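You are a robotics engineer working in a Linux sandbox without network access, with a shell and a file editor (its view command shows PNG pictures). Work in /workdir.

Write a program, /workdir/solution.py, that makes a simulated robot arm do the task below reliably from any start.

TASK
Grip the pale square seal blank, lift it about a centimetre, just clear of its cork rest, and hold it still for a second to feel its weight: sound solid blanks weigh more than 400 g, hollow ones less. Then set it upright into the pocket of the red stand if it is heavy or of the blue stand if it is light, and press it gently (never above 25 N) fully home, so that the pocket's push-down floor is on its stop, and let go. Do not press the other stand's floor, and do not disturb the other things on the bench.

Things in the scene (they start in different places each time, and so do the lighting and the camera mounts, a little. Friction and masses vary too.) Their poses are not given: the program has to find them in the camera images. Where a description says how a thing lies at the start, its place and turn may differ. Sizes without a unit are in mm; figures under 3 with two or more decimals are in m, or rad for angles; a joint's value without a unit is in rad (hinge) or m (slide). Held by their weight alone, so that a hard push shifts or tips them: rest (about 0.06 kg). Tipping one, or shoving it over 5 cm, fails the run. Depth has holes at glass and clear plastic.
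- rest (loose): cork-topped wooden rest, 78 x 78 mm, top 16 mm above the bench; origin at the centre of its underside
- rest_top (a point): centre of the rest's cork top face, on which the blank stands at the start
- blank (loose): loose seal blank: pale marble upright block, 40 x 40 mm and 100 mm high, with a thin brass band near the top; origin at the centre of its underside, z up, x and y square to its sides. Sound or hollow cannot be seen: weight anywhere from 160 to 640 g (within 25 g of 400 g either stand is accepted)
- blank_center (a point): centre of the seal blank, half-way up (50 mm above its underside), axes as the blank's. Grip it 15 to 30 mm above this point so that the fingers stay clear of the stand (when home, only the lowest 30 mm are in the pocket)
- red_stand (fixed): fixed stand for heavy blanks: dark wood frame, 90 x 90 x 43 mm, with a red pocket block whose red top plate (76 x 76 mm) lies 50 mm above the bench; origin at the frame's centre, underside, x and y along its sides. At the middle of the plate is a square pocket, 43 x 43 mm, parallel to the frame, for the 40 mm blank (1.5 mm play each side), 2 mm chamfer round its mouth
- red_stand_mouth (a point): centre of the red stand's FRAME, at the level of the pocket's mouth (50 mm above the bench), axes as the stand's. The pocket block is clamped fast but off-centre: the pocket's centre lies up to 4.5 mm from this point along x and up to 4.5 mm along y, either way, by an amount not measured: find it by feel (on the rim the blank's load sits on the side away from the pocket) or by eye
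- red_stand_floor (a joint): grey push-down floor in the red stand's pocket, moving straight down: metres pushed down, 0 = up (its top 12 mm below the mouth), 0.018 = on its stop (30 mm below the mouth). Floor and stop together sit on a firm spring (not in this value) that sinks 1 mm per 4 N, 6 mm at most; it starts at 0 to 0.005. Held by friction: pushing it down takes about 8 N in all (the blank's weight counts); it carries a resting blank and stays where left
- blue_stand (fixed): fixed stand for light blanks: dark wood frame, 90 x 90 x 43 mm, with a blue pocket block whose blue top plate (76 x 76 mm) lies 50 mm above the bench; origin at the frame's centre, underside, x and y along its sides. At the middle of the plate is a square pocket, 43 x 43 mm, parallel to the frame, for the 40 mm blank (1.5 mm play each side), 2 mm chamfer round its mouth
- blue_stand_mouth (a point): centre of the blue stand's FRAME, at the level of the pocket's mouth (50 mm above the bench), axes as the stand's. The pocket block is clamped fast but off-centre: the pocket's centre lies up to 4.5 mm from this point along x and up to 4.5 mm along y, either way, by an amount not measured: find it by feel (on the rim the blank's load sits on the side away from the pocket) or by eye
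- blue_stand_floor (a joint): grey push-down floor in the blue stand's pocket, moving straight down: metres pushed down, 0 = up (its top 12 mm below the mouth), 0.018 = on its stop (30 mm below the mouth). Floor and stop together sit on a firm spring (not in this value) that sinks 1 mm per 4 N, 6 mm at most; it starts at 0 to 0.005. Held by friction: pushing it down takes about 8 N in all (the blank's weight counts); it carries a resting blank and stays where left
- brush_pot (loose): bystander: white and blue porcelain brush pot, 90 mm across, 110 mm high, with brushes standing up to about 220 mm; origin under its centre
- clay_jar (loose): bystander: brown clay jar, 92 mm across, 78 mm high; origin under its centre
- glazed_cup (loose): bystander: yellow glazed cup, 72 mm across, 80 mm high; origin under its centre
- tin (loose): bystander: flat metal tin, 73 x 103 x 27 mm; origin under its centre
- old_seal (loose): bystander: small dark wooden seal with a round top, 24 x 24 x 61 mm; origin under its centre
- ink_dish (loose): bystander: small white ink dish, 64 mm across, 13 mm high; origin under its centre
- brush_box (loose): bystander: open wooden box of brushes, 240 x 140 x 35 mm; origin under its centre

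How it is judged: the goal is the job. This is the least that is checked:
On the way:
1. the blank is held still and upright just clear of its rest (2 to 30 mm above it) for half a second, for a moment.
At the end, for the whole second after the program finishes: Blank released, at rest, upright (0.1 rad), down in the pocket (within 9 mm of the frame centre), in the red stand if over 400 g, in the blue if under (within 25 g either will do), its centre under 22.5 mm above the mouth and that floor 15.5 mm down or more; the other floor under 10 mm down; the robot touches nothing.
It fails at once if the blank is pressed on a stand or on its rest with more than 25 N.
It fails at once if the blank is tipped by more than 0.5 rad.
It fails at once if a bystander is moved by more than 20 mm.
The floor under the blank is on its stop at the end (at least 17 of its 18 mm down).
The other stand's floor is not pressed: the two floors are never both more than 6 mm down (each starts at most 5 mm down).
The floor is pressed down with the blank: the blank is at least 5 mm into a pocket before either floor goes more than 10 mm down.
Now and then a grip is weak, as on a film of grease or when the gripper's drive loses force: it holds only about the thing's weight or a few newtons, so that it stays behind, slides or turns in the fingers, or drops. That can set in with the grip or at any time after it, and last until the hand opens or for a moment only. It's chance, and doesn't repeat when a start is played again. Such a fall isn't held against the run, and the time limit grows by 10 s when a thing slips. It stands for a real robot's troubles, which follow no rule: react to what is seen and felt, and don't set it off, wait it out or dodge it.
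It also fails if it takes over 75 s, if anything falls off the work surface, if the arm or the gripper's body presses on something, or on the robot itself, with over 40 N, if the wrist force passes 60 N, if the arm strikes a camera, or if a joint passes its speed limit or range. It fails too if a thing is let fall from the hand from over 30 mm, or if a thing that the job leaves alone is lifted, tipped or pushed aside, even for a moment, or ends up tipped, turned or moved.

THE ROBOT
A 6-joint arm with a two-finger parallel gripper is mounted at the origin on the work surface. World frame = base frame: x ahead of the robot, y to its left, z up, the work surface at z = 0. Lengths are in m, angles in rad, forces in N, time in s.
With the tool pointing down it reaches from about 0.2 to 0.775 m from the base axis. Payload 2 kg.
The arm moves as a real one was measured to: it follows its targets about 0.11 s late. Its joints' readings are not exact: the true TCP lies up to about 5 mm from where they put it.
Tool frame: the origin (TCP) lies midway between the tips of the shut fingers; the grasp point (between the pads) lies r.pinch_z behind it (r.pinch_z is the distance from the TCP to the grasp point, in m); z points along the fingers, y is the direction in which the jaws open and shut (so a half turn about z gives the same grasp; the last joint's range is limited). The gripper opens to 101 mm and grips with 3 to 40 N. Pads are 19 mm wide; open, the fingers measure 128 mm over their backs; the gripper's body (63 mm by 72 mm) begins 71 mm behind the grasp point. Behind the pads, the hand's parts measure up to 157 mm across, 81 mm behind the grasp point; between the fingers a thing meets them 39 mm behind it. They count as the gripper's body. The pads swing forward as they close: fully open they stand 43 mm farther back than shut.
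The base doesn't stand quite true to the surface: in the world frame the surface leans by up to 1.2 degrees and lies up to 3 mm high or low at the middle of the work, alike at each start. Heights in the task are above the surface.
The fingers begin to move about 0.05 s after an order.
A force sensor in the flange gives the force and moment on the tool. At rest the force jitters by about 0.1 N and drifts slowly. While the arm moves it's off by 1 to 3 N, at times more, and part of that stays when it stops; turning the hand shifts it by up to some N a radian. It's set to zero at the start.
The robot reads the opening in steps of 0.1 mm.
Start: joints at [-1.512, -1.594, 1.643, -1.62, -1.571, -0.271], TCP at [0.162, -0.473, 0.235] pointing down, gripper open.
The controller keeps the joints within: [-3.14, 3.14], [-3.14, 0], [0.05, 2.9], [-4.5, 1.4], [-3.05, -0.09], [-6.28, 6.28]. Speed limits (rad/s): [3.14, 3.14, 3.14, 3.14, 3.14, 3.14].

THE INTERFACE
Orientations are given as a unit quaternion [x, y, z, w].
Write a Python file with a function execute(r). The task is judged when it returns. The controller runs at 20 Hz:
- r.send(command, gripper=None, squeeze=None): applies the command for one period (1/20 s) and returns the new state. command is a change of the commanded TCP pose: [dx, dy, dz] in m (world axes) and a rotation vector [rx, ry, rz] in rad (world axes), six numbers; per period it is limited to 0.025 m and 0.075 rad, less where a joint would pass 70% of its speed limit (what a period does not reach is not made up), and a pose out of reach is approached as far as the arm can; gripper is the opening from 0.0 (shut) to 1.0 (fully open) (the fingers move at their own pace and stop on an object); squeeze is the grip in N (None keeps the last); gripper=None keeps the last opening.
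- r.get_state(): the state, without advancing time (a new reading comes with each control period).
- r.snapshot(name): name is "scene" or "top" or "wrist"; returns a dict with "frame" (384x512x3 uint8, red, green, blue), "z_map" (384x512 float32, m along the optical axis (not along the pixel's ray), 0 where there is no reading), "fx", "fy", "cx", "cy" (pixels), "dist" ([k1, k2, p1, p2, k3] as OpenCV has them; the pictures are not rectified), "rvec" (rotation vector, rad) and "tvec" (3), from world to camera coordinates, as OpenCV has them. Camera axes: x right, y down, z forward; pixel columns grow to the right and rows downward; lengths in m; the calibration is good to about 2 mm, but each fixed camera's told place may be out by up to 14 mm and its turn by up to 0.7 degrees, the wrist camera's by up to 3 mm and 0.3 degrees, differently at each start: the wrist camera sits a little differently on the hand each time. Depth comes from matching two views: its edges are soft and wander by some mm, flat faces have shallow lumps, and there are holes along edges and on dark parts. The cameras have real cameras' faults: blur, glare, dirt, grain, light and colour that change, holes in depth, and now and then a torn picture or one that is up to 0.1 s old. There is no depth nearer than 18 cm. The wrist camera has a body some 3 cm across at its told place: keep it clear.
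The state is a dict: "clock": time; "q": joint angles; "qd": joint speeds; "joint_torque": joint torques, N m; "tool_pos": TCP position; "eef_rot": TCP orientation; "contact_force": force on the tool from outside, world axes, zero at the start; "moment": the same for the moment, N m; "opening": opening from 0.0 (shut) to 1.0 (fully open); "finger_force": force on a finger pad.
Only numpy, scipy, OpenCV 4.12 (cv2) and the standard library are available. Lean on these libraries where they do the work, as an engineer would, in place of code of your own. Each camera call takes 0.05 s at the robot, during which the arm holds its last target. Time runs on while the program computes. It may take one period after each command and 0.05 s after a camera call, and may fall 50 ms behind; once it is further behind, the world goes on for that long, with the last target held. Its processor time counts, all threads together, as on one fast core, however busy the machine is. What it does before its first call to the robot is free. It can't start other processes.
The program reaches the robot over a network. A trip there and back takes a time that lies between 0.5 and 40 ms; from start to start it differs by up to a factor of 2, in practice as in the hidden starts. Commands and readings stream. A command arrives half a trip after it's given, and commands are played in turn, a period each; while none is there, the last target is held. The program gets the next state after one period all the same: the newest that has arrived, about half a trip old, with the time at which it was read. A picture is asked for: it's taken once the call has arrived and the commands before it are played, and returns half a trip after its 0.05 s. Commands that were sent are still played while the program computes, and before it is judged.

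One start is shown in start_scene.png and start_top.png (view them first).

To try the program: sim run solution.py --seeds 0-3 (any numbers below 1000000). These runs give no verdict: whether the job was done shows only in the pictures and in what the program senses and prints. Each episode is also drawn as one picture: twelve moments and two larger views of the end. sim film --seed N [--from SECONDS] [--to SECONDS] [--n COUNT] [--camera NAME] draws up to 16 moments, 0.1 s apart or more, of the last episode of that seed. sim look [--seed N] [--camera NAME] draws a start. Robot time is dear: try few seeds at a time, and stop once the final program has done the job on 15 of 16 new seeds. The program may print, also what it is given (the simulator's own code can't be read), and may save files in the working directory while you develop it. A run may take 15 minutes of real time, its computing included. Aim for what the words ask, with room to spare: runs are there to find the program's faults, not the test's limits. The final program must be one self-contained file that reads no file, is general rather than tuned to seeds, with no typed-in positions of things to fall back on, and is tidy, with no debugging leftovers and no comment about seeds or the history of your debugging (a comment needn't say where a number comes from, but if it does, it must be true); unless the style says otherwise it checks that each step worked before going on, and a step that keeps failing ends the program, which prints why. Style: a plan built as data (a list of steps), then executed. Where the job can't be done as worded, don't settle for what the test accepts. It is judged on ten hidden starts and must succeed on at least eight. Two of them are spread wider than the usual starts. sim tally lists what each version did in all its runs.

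View /workdir/start_scene.png

View /workdir/start_top.png

```bash
cd /workdir; ls -la; sim --help; sim run --help; nproc; python3 -V
```

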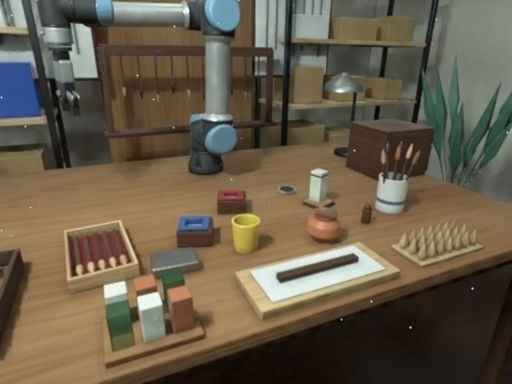

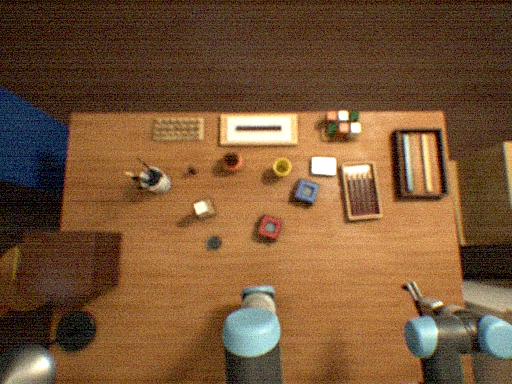

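```text
total 676
drwxr-xr-x  3 agent agent   4096 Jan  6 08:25 .
drwxr-xr-x 23 root  root    4096 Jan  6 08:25 ..
drwxr-xr-x  2 agent agent   4096 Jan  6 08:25 pics
-rw-r--r--  1 agent agent 229081 Jan  1  1970 start_scene.png
-rw-r--r--  1 agent agent 446754 Jan  1  1970 start_top.png
usage: sim [-h] {run,look,film,tally} ...

positional arguments:
  {run,look,film,tally}

options:
  -h, --help            show this help message and exit
usage: sim run [-h] [--seeds SEEDS] [--film] program

positional arguments:
  program

options:
  -h, --help     show this help message and exit
  --seeds SEEDS
  --film
4
Python 3.13.15
```

```bash
cd /workdir; mkdir -p dev data; cat > dev/snap.py <<'E'
import numpy as np, pickle, time, os
def execute(r):
    s=r.get_state(); print(s, r.pinch_z, [a for a in dir(r) if not a.startswith('_')])
    d={'state':s}
    for n in ['scene','top','wrist']:
        d[n]=[r.snapshot(n) for _ in range(3)]
        print(n,{k:v for k,v in d[n][0].items() if k not in('frame','z_map')})
    k=len(os.listdir('/workdir/data'))
    pickle.dump(d,open('/workdir/data/snap_%d.pkl'%k,'wb'))
E
sim run dev/snap.py --seeds 0; ls data pics; sim look --help; sim film --help
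```

```text
seed 0: ran (1.8 s)
  peaks (forces smoothed over 0.04 s; joint_speed as a share of its limit): {'wrist_N': 0.02, 'joint_speed': 0.0}
  printed:
    {'clock': 0.0, 'q': array([-1.512312, -1.593912,  1.643424, -1.6203  , -1.5708  , -0.271332]), 'qd': array([ 1.64839978e-03, -9.53520839e-04, -3.48231613e-03, -1.07647812e-03,
           -2.73091100e-03, -5.65008169e-05]), 'joint_torque': array([ 2.62586524e-01, -2.14003109e+01, -2.25071586e+01, -2.45783266e+00,
            5.89894817e-04,  2.07853447e-02]), 'tool_pos': array([ 0.16192514, -0.47303763,  0.23498785]), 'eef_rot': array([ 8.13593652e-01, -5.81433891e-01, -4.04386922e-06, -2.08665019e-06]), 'contact_force': array([0., 0., 0.]), 'moment': array([-5.11991559e-05, -7.20388480e-04,  4.35770483e-04]), 'finger_force': 0.0, 'opening': 1.0} 0.015 ['Unreachable', 'get_state', 'pinch_z', 'send', 'snapshot']
    scene {'fx': 351.616, 'fy': 351.616, 'cx': 255.5, 'cy': 191.5, 'dist': array([-0.05,  0.06,  0.  ,  0.  ,  0.  ]), 'rvec': array([ 1.73036946,  1.11188513, -0.72888789]), 'tvec': array([-0.23035534, -0.12077006,  1.48971574])}
    top {'fx': 280.2506666666667, 'fy': 280.2506666666667, 'cx': 260.0973333333333, 'cy': 199.55866666666668, 'dist': array([0., 0., 0., 0., 0.]), 'rvec': array([ 2.13658205, -2.16349261,  0.1629573 ]), 'tvec': array([0.00536409, 0.54556327, 1.13450785])}
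    wrist {'fx': 390.50666666666666, 'fy': 390.50666666666666, 'cx': 255.78799999999998, 'cy': 194.85466666666667, 'dist': array([0., 0., 0., 0., 0.]), 'rvec': array([-0.49175008,  2.96299544,  0.64448954]), 'tvec': array([-0.01041963,  0.37149937,  0.61897171])}
1 run
data:
snap_0.pkl

pics:
usage: sim look [-h] [--seed SEED] [--camera CAMERA]

options:
  -h, --help       show this help message and exit
  --seed SEED
  --camera CAMERA
usage: sim film [-h] [--seed SEED] [--from START] [--to STOP] [--n N]
                [--camera CAMERA]

options:
  -h, --help       show this help message and exit
  --seed SEED
  --from START
  --to STOP
  --n N
  --camera CAMERA
```

```bash
cd /workdir; cat > dev/v.py <<'E'
import pickle,numpy as np,cv2
from scipy.spatial.transform import Rotation as R
np.set_printoptions(precision=4,suppress=True)
d=pickle.load(open('data/snap_0.pkl','rb'))
rows=[]
for n in ['scene','top','wrist']:
    s=d[n][0]; Rm=R.from_rotvec(s['rvec']).as_matrix(); c=-Rm.T@s['tvec']; print(n,c,'\n',Rm.T)
    v,u=np.mgrid[:384,:512]; z=s['z_map']
    P=np.stack([(u-s['cx'])/s['fx']*z,(v-s['cy'])/s['fy']*z,z],-1)@Rm+c
    h=cv2.applyColorMap(np.clip((P[...,2]+.02)/.15*255,0,255).astype(np.uint8),cv2.COLORMAP_JET); h[z==0]=0
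    rows.append(np.hstack([s['frame'][...,::-1],h]))
    if n=='wrist':
        T=R.from_quat(d['state']['eef_rot']).as_matrix(); print(T, T.T@(c-d['state']['tool_pos']),T.T@Rm.T)
cv2.imwrite('pics/a.png',np.vstack(rows))
E
python3 dev/v.py; for s in 1 2 3 4 5 6; do sim look --seed $s --camera top; done; ls pics
```

View /workdir/pics/a.png

```text
scene [ 1.3822 -0.3787  0.4827] 
 [[ 0.4157  0.3624 -0.8341]
 [ 0.9095 -0.1653  0.3815]
 [ 0.0004 -0.9172 -0.3984]]
top [0.3772 0.0082 1.201 ] 
 [[-0.013  -0.9896  0.1434]
 [-0.9999  0.0119 -0.0082]
 [ 0.0064 -0.1435 -0.9896]]
wrist [ 0.1824 -0.5665  0.4087] 
 [[-0.9464 -0.2938 -0.1343]
 [-0.323   0.8609  0.3931]
 [ 0.0001  0.4154 -0.9096]]
[[ 0.3239 -0.9461 -0.    ]
 [-0.9461 -0.3239  0.    ]
 [-0.      0.     -1.    ]] [ 0.095   0.0109 -0.1737] [[-0.0009 -0.9096 -0.4154]
 [ 1.     -0.0008 -0.0003]
 [-0.0001 -0.4154  0.9096]]
picture: /workdir/pics/look_1.png
picture: /workdir/pics/look_2.png
picture: /workdir/pics/look_3.png
picture: /workdir/pics/look_4.png
picture: /workdir/pics/look_5.png
picture: /workdir/pics/look_6.png
a.png
look_1.png
look_2.png
look_3.png
look_4.png
look_5.png
look_6.png
```

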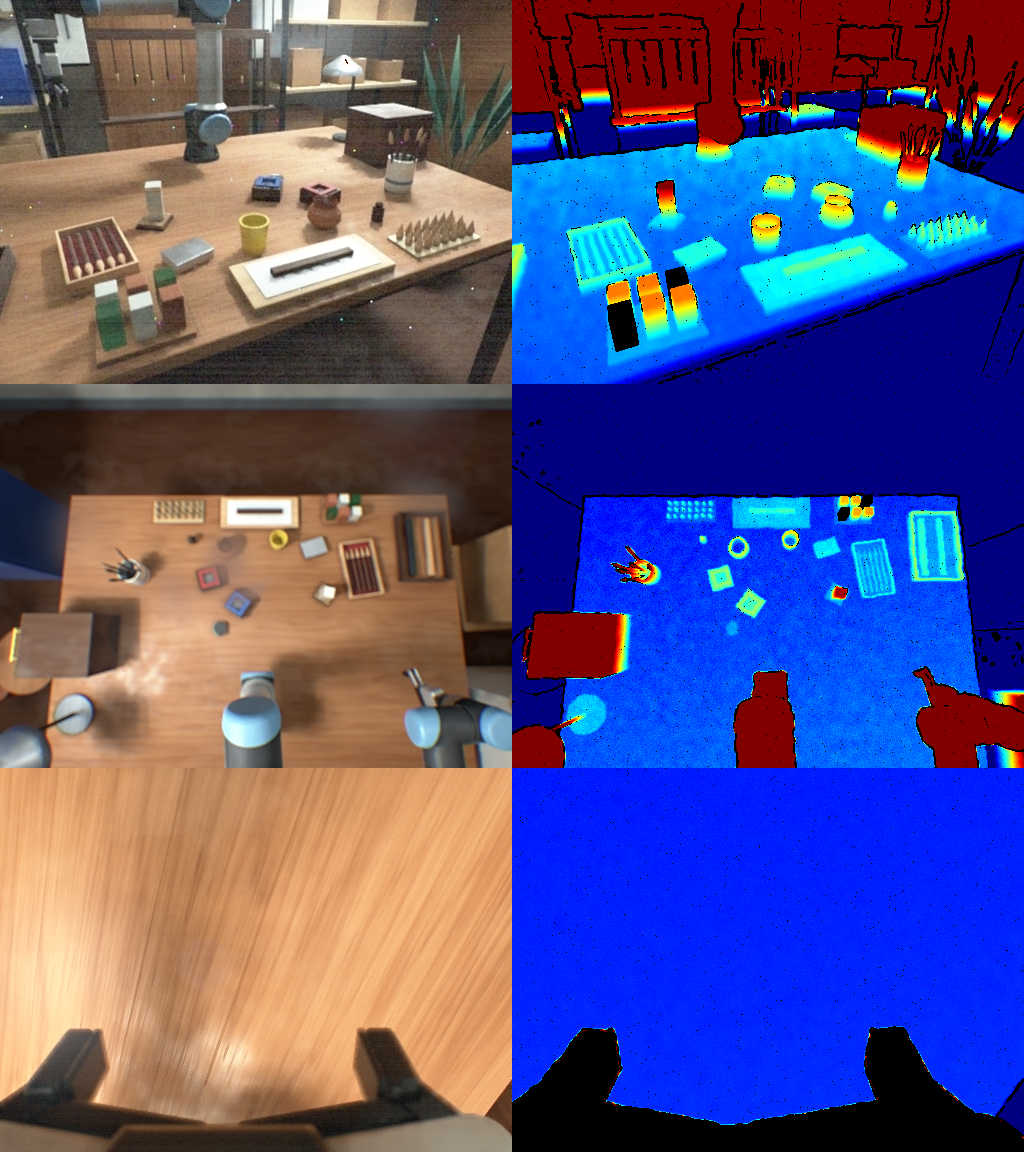

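```bash
cd /workdir; python3 -c "
import cv2,numpy as np
I=[cv2.imread(f'pics/look_{i}.png') for i in range(1,7)];print(I[0].shape)
cv2.imwrite('pics/a.png',np.vstack([np.hstack(I[:3]),np.hstack(I[3:])]))"; sim run dev/snap.py --seeds 1-7 | grep seed; sim tally
```

View /workdir/pics/a.png

```text
(384, 512, 3)
seed 1: ran (1.79 s)
seed 2: ran (1.81 s)
seed 3: ran (1.79 s)
seed 4: ran (1.8 s)
seed 5: ran (1.82 s)
seed 6: ran (1.79 s)
seed 7: ran (1.82 s)
version 1, dev/snap.py: 8 runs, on seeds 0-7; peak wrist force 0 N, highest fall 0 mm, largest shift of a thing to be left alone 0 mm
The program as it stands hasn't run.
```

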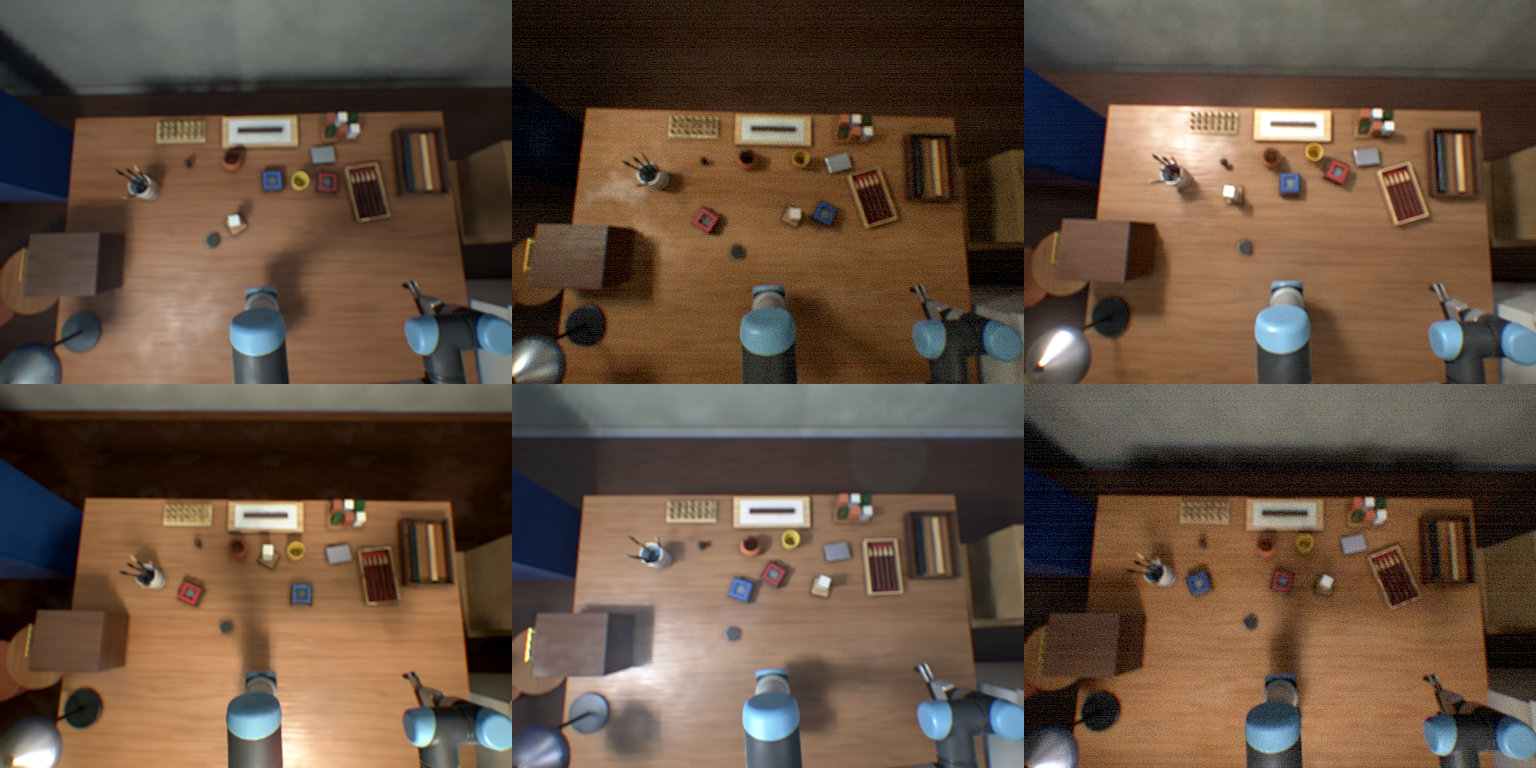

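```bash
cd /workdir; cat > dev/c.py <<'E'
import pickle,numpy as np,cv2,time
from scipy.spatial.transform import Rotation as R
np.set_printoptions(precision=4,suppress=True)
def cloud(s):
    Rm=R.from_rotvec(s['rvec']).as_matrix(); c=-Rm.T@s['tvec']
    v,u=np.mgrid[:384,:512]; z=s['z_map']
    return np.stack([(u-s['cx'])/s['fx']*z,(v-s['cy'])/s['fy']*z,z],-1)@Rm+c
def plane(P):
    k=np.abs(P[:,2])<.04
    for t in [.012,.006,.004,.004]:
        A=np.c_[P[:,:2],np.ones(len(P))]; c=np.linalg.lstsq(A[k],P[k,2],rcond=None)[0]; e=P[:,2]-A@c; k=abs(e)<t
    return c,e[k].std()
rows=[]
for i in range(8):
    d=pickle.load(open(f'data/snap_{i}.pkl','rb'))
    s=d['top'][0];P=cloud(s); m=(s['z_map']>0)&(P[...,0]>.2)&(P[...,0]<.8)&(abs(P[...,1])<.6)
    c,sd=plane(P[m]); w=d['wrist'][0];Q=cloud(w)[w['z_map']>0]
    print(i,c,sd,plane(Q), np.std((d['top'][1]['z_map']-s['z_map'])[m&(d['top'][1]['z_map']>0)]))
    H=P[...,2]-P[...,:2]@c[:2]-c[2]
    h=cv2.applyColorMap(np.clip((H+.01)/.15*255,0,255).astype(np.uint8),cv2.COLORMAP_JET); h[s['z_map']==0]=0
    rows.append(cv2.resize(np.hstack([s['frame'][100:260,110:400,::-1],h[100:260,110:400]]),None,fx=1.7,fy=1.7))
cv2.imwrite('pics/a.png',np.vstack([np.hstack(rows[i:i+2]) for i in range(0,8,2)]))
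E
python3 dev/c.py
```

View /workdir/pics/a.png

```text
0 [-0.0087 -0.0033  0.0123] 0.0019525872878810224 (array([-0.0027,  0.0051,  0.0065]), np.float64(0.0008232234404238697)) 0.0037853313
1 [-0.0081 -0.0132  0.0086] 0.001978175494281513 (array([-0.0049,  0.0048,  0.0075]), np.float64(0.0008270584205013703)) 0.003947144
2 [-0.009   0.0047 -0.0048] 0.0019818417590101688 (array([-0.0056,  0.0044,  0.0054]), np.float64(0.0008256045303579379)) 0.003908994
3 [-0.0103 -0.0043 -0.0106] 0.001994278460725186 (array([-0.0057,  0.0047,  0.003 ]), np.float64(0.0008304146863385828)) 0.0038948308
4 [-0.0014 -0.0026  0.0092] 0.001976960421911462 (array([-0.009 ,  0.0019,  0.0057]), np.float64(0.000822257766892852)) 0.003824508
5 [-0.004  -0.0138  0.0042] 0.001973390415809436 (array([-0.0052,  0.0049,  0.0074]), np.float64(0.0008250848228928037)) 0.0038043887
6 [-0.0064 -0.0049 -0.0034] 0.0019784553749041906 (array([-0.0072,  0.0024,  0.0023]), np.float64(0.0008270872603526678)) 0.0037502986
7 [ 0.0024 -0.0064 -0.0015] 0.001967941222146351 (array([-0.008 ,  0.0055,  0.0083]), np.float64(0.0008207991610734382)) 0.0038773895
```

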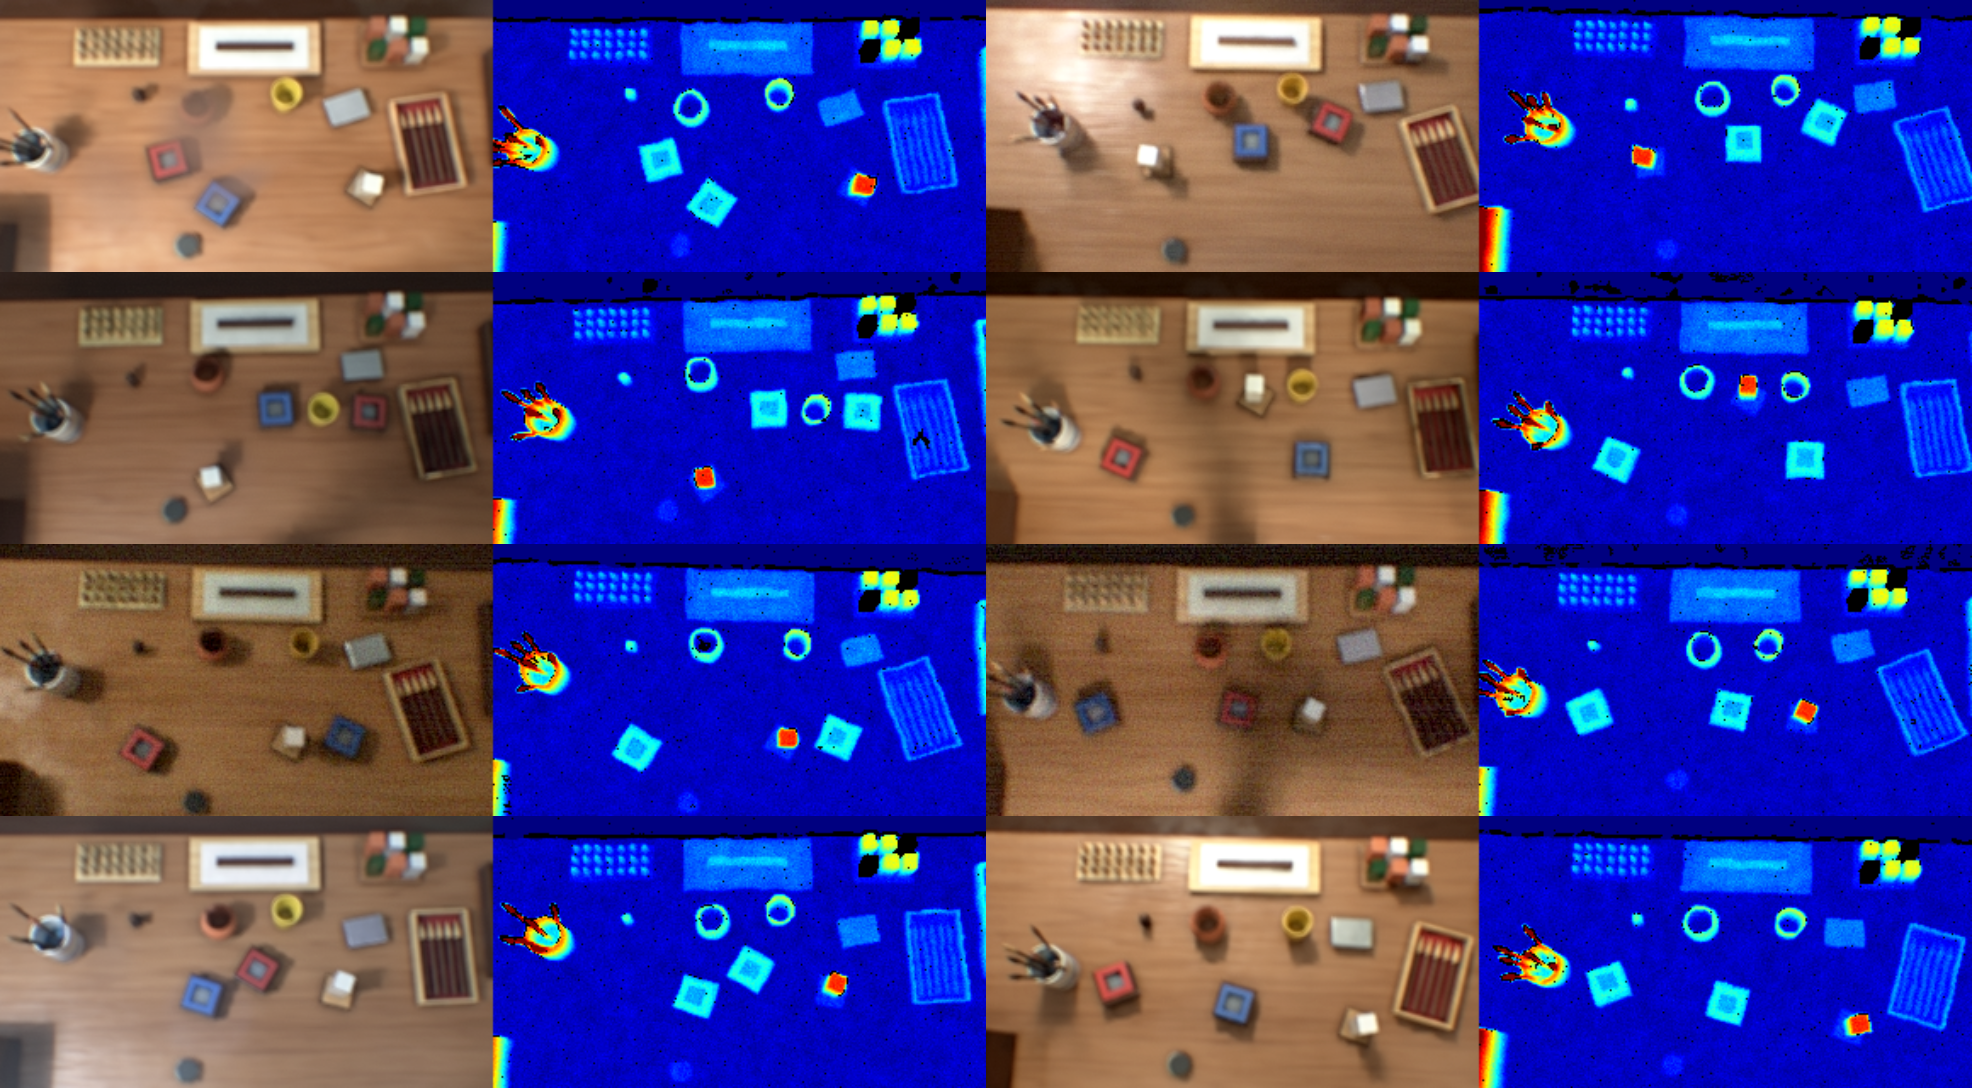

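```bash
cd /workdir; cat > dev/base.py <<'E'
import numpy as np, cv2, pickle
from scipy.spatial.transform import Rotation as R
DT=0.05
def cloud(s):
    Rm=R.from_rotvec(s['rvec']).as_matrix(); c=-Rm.T@s['tvec']
    v,u=np.mgrid[:384,:512]; z=s['z_map']
    return np.stack([(u-s['cx'])/s['fx']*z,(v-s['cy'])/s['fy']*z,z],-1)@Rm+c
def plane(P):
    k=np.abs(P[:,2])<.04
    A=np.c_[P[:,:2],np.ones(len(P))]
    for t in [.012,.006,.004,.004]:
        c=np.linalg.lstsq(A[k],P[k,2],rcond=None)[0]; e=P[:,2]-A@c; k=abs(e)<t
    return c
def coarse(s):
    P=cloud(s); m=(s['z_map']>0)&(P[...,0]>.15)&(P[...,0]<.8)&(abs(P[...,1])<.6)
    P=P[m]; C=s['frame'][m].astype(float); c=plane(P); H=P[:,2]-P[:,:2]@c[:2]-c[2]
    from scipy.spatial import cKDTree
    out={}; st=[]
    k=np.flatnonzero((H>.025)&(H<.045)); hi=np.flatnonzero(H>.02); t=cKDTree(P[hi,:2])
    for i in k:
        j=hi[t.query_ball_point(P[i,:2],.038)]; d=np.hypot(*(P[j,:2]-P[i,:2]).T)
        ring=j[(d>.026)&(abs(H[j]-.048)<.008)]; st.append((len(ring),P[i,:2],C[ring].mean(0) if len(ring) else 0))
    st.sort(key=lambda a:-a[0]); a=st[0]; b=next(x for x in st if np.hypot(*(x[1]-a[1]))>.08)
    for n,x in zip(['blue','red'],sorted([a,b],key=lambda x:x[2][0]/x[2][2])):
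        j=(np.hypot(*(P[:,:2]-x[1]).T)<.066)&(abs(H-.046)<.008); rc=cv2.minAreaRect((P[j,:2]*1000).astype('f4'))
        out[n]=(np.array(rc[0])/1000,np.radians(rc[2]))
    k=np.flatnonzero(abs(H-.116)<.008); t=cKDTree(P[k,:2]); n=t.query_ball_point(P[k,:2],.02,return_length=True); p=P[k[n.argmax()],:2]
    j=k[t.query_ball_point(p,.035)]; rc=cv2.minAreaRect((P[j,:2]*1000).astype('f4')); out['blank']=(np.array(rc[0])/1000,np.radians(rc[2]))
    return out
def down(yaw): return R.from_euler('z',yaw)*R.from_euler('x',np.pi)
class Arm:
    def __init__(s,r):
        s.r=r; s.s=r.get_state(); s.p=s.s['tool_pos'].copy(); s.R=R.from_quat(s.s['eef_rot']); s.log=[]; s.tag=''; s.snaps=[]
    def step(s,p=None,rot=None,**k):
        p=s.p if p is None else p; rot=s.R if rot is None else rot
        s.s=s.r.send(np.r_[p-s.p,(rot*s.R.inv()).as_rotvec()],**k); s.p=np.array(p); s.R=rot; s.log.append((s.tag,s.p,s.s))
    def wait(s,t,**k):
        for _ in range(round(t/DT)): s.step(**k)
    def move(s,p,rot=None,v=.3,w=1.2,T=.4):
        rot=s.R if rot is None else rot; p0,R0=s.p,s.R; d=np.array(p)-p0; rv=(rot*R0.inv()).as_rotvec()
        n=int(np.ceil(max(T,1.57*np.linalg.norm(d)/v,1.57*np.linalg.norm(rv)/w)/DT))
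        for i in range(1,n+1):
            a=.5-.5*np.cos(np.pi*i/n); s.step(p0+a*d,R.from_rotvec(a*rv)*R0)
    def snap(s,tag,n=3):
        x=[s.r.snapshot('wrist') for _ in range(n)]; s.snaps.append((tag,s.r.get_state(),x)); return x
def near(yaw,p):
    a=np.arctan2(p[1],p[0]); return a+(yaw-a+np.pi/4)%(np.pi/2)-np.pi/4
E
cat dev/base.py > dev/e1.py; cat >> dev/e1.py <<'E'
def execute(r):
    import os
    a=Arm(r); o=coarse(r.snapshot('top')); print(o)
    try:
        a.move(a.p+[0,0,.02])
        for n in ['red','blue','blank']:
            p,y=o[n]; y=near(y,p); a.tag='go'+n
            a.move([*p,.24 if n=='red' else .18],down(y)); a.move([*p,.18]); a.wait(.5); x=a.snap(n)
            print(n,a.s['tool_pos']-a.p)
            if n=='red':
                a.move([*p,.18],down(y+np.pi/2)); a.wait(.5); a.snap('red90')
                a.move([*p,.18],down(y-np.pi/2+.01)); a.wait(.5); a.snap('red-90')
                a.move([*p,.18],down(y)); a.move([*p,.11]); a.wait(.5); a.snap('redlow'); a.move([*p,.18])
        P=cloud(x[0])[x[0]['z_map']>0]; c=plane(P); H=P[:,2]-P[:,:2]@c[:2]-c[2]
        j=(abs(H-.116)<.003)&(np.hypot(*(P[:,:2]-p).T)<.05); rc=cv2.minAreaRect((P[j,:2]*1000).astype('f4')); print(c,rc)
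        p=np.array(rc[0])/1000; y=near(np.radians(rc[2]),p); top=np.median(P[j,2])
        a.tag='desc'; a.step(gripper=.75); a.move([*p,.16],down(y)); g=np.array([*p,top-.045]); a.move(g,v=.12); a.wait(1)
        for k in range(2):
            a.tag='dryup'; a.move(g+[0,0,.01],v=.03); a.wait(1.5); a.tag='drydown'; a.move(g,v=.03); a.wait(1)
        a.tag='close'; a.wait(2,gripper=0,squeeze=35)
        a.tag='lift'; a.move(g+[0,0,.01],v=.03); a.wait(2); a.snap('held')
        a.tag='high'; a.move(g+[0,0,.09],v=.15); a.wait(1); a.snap('heldhigh')
        a.tag='low'; a.move(g+[0,0,.01],v=.15); a.wait(1)
        a.tag='put'; a.move(g+[0,0,.001],v=.02); a.wait(1)
        a.tag='open'; a.wait(1.5,gripper=.75)
    finally:
        pickle.dump((o,a.log,a.snaps),open('/workdir/data/e1_%d.pkl'%len([f for f in os.listdir('/workdir/data') if f.startswith('e1')]),'wb'))
E
cd dev; python3 -c "
from base import *
for i in range(8): print(coarse(pickle.load(open(f'../data/snap_{i}.pkl','rb'))['top'][0]))
"; cd ..;  sim run dev/e1.py --seeds 0-1; python3 -c "import matplotlib"
```

```text
{'blue': (array([0.46387665, 0.08940428]), np.float64(0.9286506636972466)), 'red': (array([0.57277924, 0.21506651]), np.float64(0.23995384356187932)), 'blank': (array([ 0.49646796, -0.26506287]), np.float64(1.3135101980951045))}
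{'blue': (array([5.89341675e-01, 1.08489990e-04]), np.float64(0.019109316825971022)), 'red': (array([ 0.65004785, -0.20319135]), np.float64(1.1815003654951302)), 'blank': (array([0.54079791, 0.23980139]), np.float64(1.4456274892450633))}
{'blue': (array([ 0.61979919, -0.03090744]), np.float64(0.05143509903248907)), 'red': (array([ 0.60706635, -0.26780252]), np.float64(1.5288343622371177)), 'blank': (array([0.44190378, 0.12810963]), np.float64(0.013539519304341253))}
{'blue': (array([ 0.4944971 , -0.15637625]), np.float64(0.0008292226039419391)), 'red': (array([0.49342926, 0.3211535 ]), np.float64(1.1756785621941626)), 'blank': (array([ 0.66838251, -0.01182035]), np.float64(1.567350462660443))}
{'blue': (array([ 0.49384268, -0.22274741]), np.float64(1.1788358728245059)), 'red': (array([0.45885013, 0.27860059]), np.float64(1.0551401628316501)), 'blank': (array([ 0.48422137, -0.09028918]), np.float64(1.5692349154477832))}
{'blue': (array([0.54011334, 0.35619119]), np.float64(0.42112719449185676)), 'red': (array([0.55352209, 0.00481468]), np.float64(1.337022981043305)), 'blank': (array([ 0.5437724, -0.1701972]), np.float64(1.1133890219309448))}
{'blue': (array([0.50798856, 0.13290314]), np.float64(1.239031036627458)), 'red': (array([ 0.57436835, -0.00462992]), np.float64(1.0359899706441356)), 'blank': (array([ 0.52452759, -0.20386337]), np.float64(1.1519483321429569))}
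{'blue': (array([0.49495667, 0.03864482]), np.float64(1.3104559517989471)), 'red': (array([0.53295221, 0.33742926]), np.float64(0.3505479328350086)), 'blank': (array([ 0.4470834 , -0.26631378]), np.float64(0.2218586792849565))}
seed 0: ran (44.81 s, 0.05 s of it while the program computed)
  peaks (forces smoothed over 0.04 s; joint_speed as a share of its limit): {'wrist_N': 5.4, 'joint_speed': 0.45}
  printed:
    {'blue': (array([0.46390363, 0.09152034]), np.float64(0.8972692384132706)), 'red': (array([0.57176709, 0.21562085]), np.float64(0.289247357442592)), 'blank': (array([ 0.49727496, -0.26696219]), np.float64(1.3106907094490376))}
    red [ 1.23848260e-05 -1.16272004e-05  4.97255256e-06]
    blue [ 7.79570371e-06 -1.44071800e-05  8.01335626e-06]
    blank [-2.37313474e-07 -2.49648284e-06 -6.13295710e-06]
    [-0.01175835  0.00439536  0.00722933] ((490.28759765625, -267.01092529296875), (38.96334457397461, 40.215797424316406), 78.58555603027344)
seed 1: ran (42.87 s)
  peaks (forces smoothed over 0.04 s; joint_speed as a share of its limit): {'wrist_N': 7.05, 'joint_speed': 0.38}
  printed:
    {'blue': (array([ 0.61912579, -0.02908319]), np.float64(0.03101581487820011)), 'red': (array([ 0.60704718, -0.26763806]), np.float64(1.5344878537571922)), 'blank': (array([0.44015402, 0.12639024]), np.float64(1.5696756686081912))}
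    red [-1.21594635e-07  7.21701019e-06  6.05990381e-06]
    blue [ 5.78436588e-06  1.09136563e-05 -3.16068336e-06]
    blank [6.78277117e-06 1.00395195e-05 5.93758428e-06]
    [-0.01567543 -0.00330534  0.00499578] ((447.23651123046875, 114.83419036865234), (40.07854080200195, 38.62855911254883), 10.087525367736816)
seed 0 drawn, picture: /workdir/pics/film_10_0.png
seed 1 drawn, picture: /workdir/pics/film_10_1.png
2 run
Traceback (most recent call last):
  File "<string>", line 1, in <module>
    import matplotlib
ModuleNotFoundError: No module named 'matplotlib'
```

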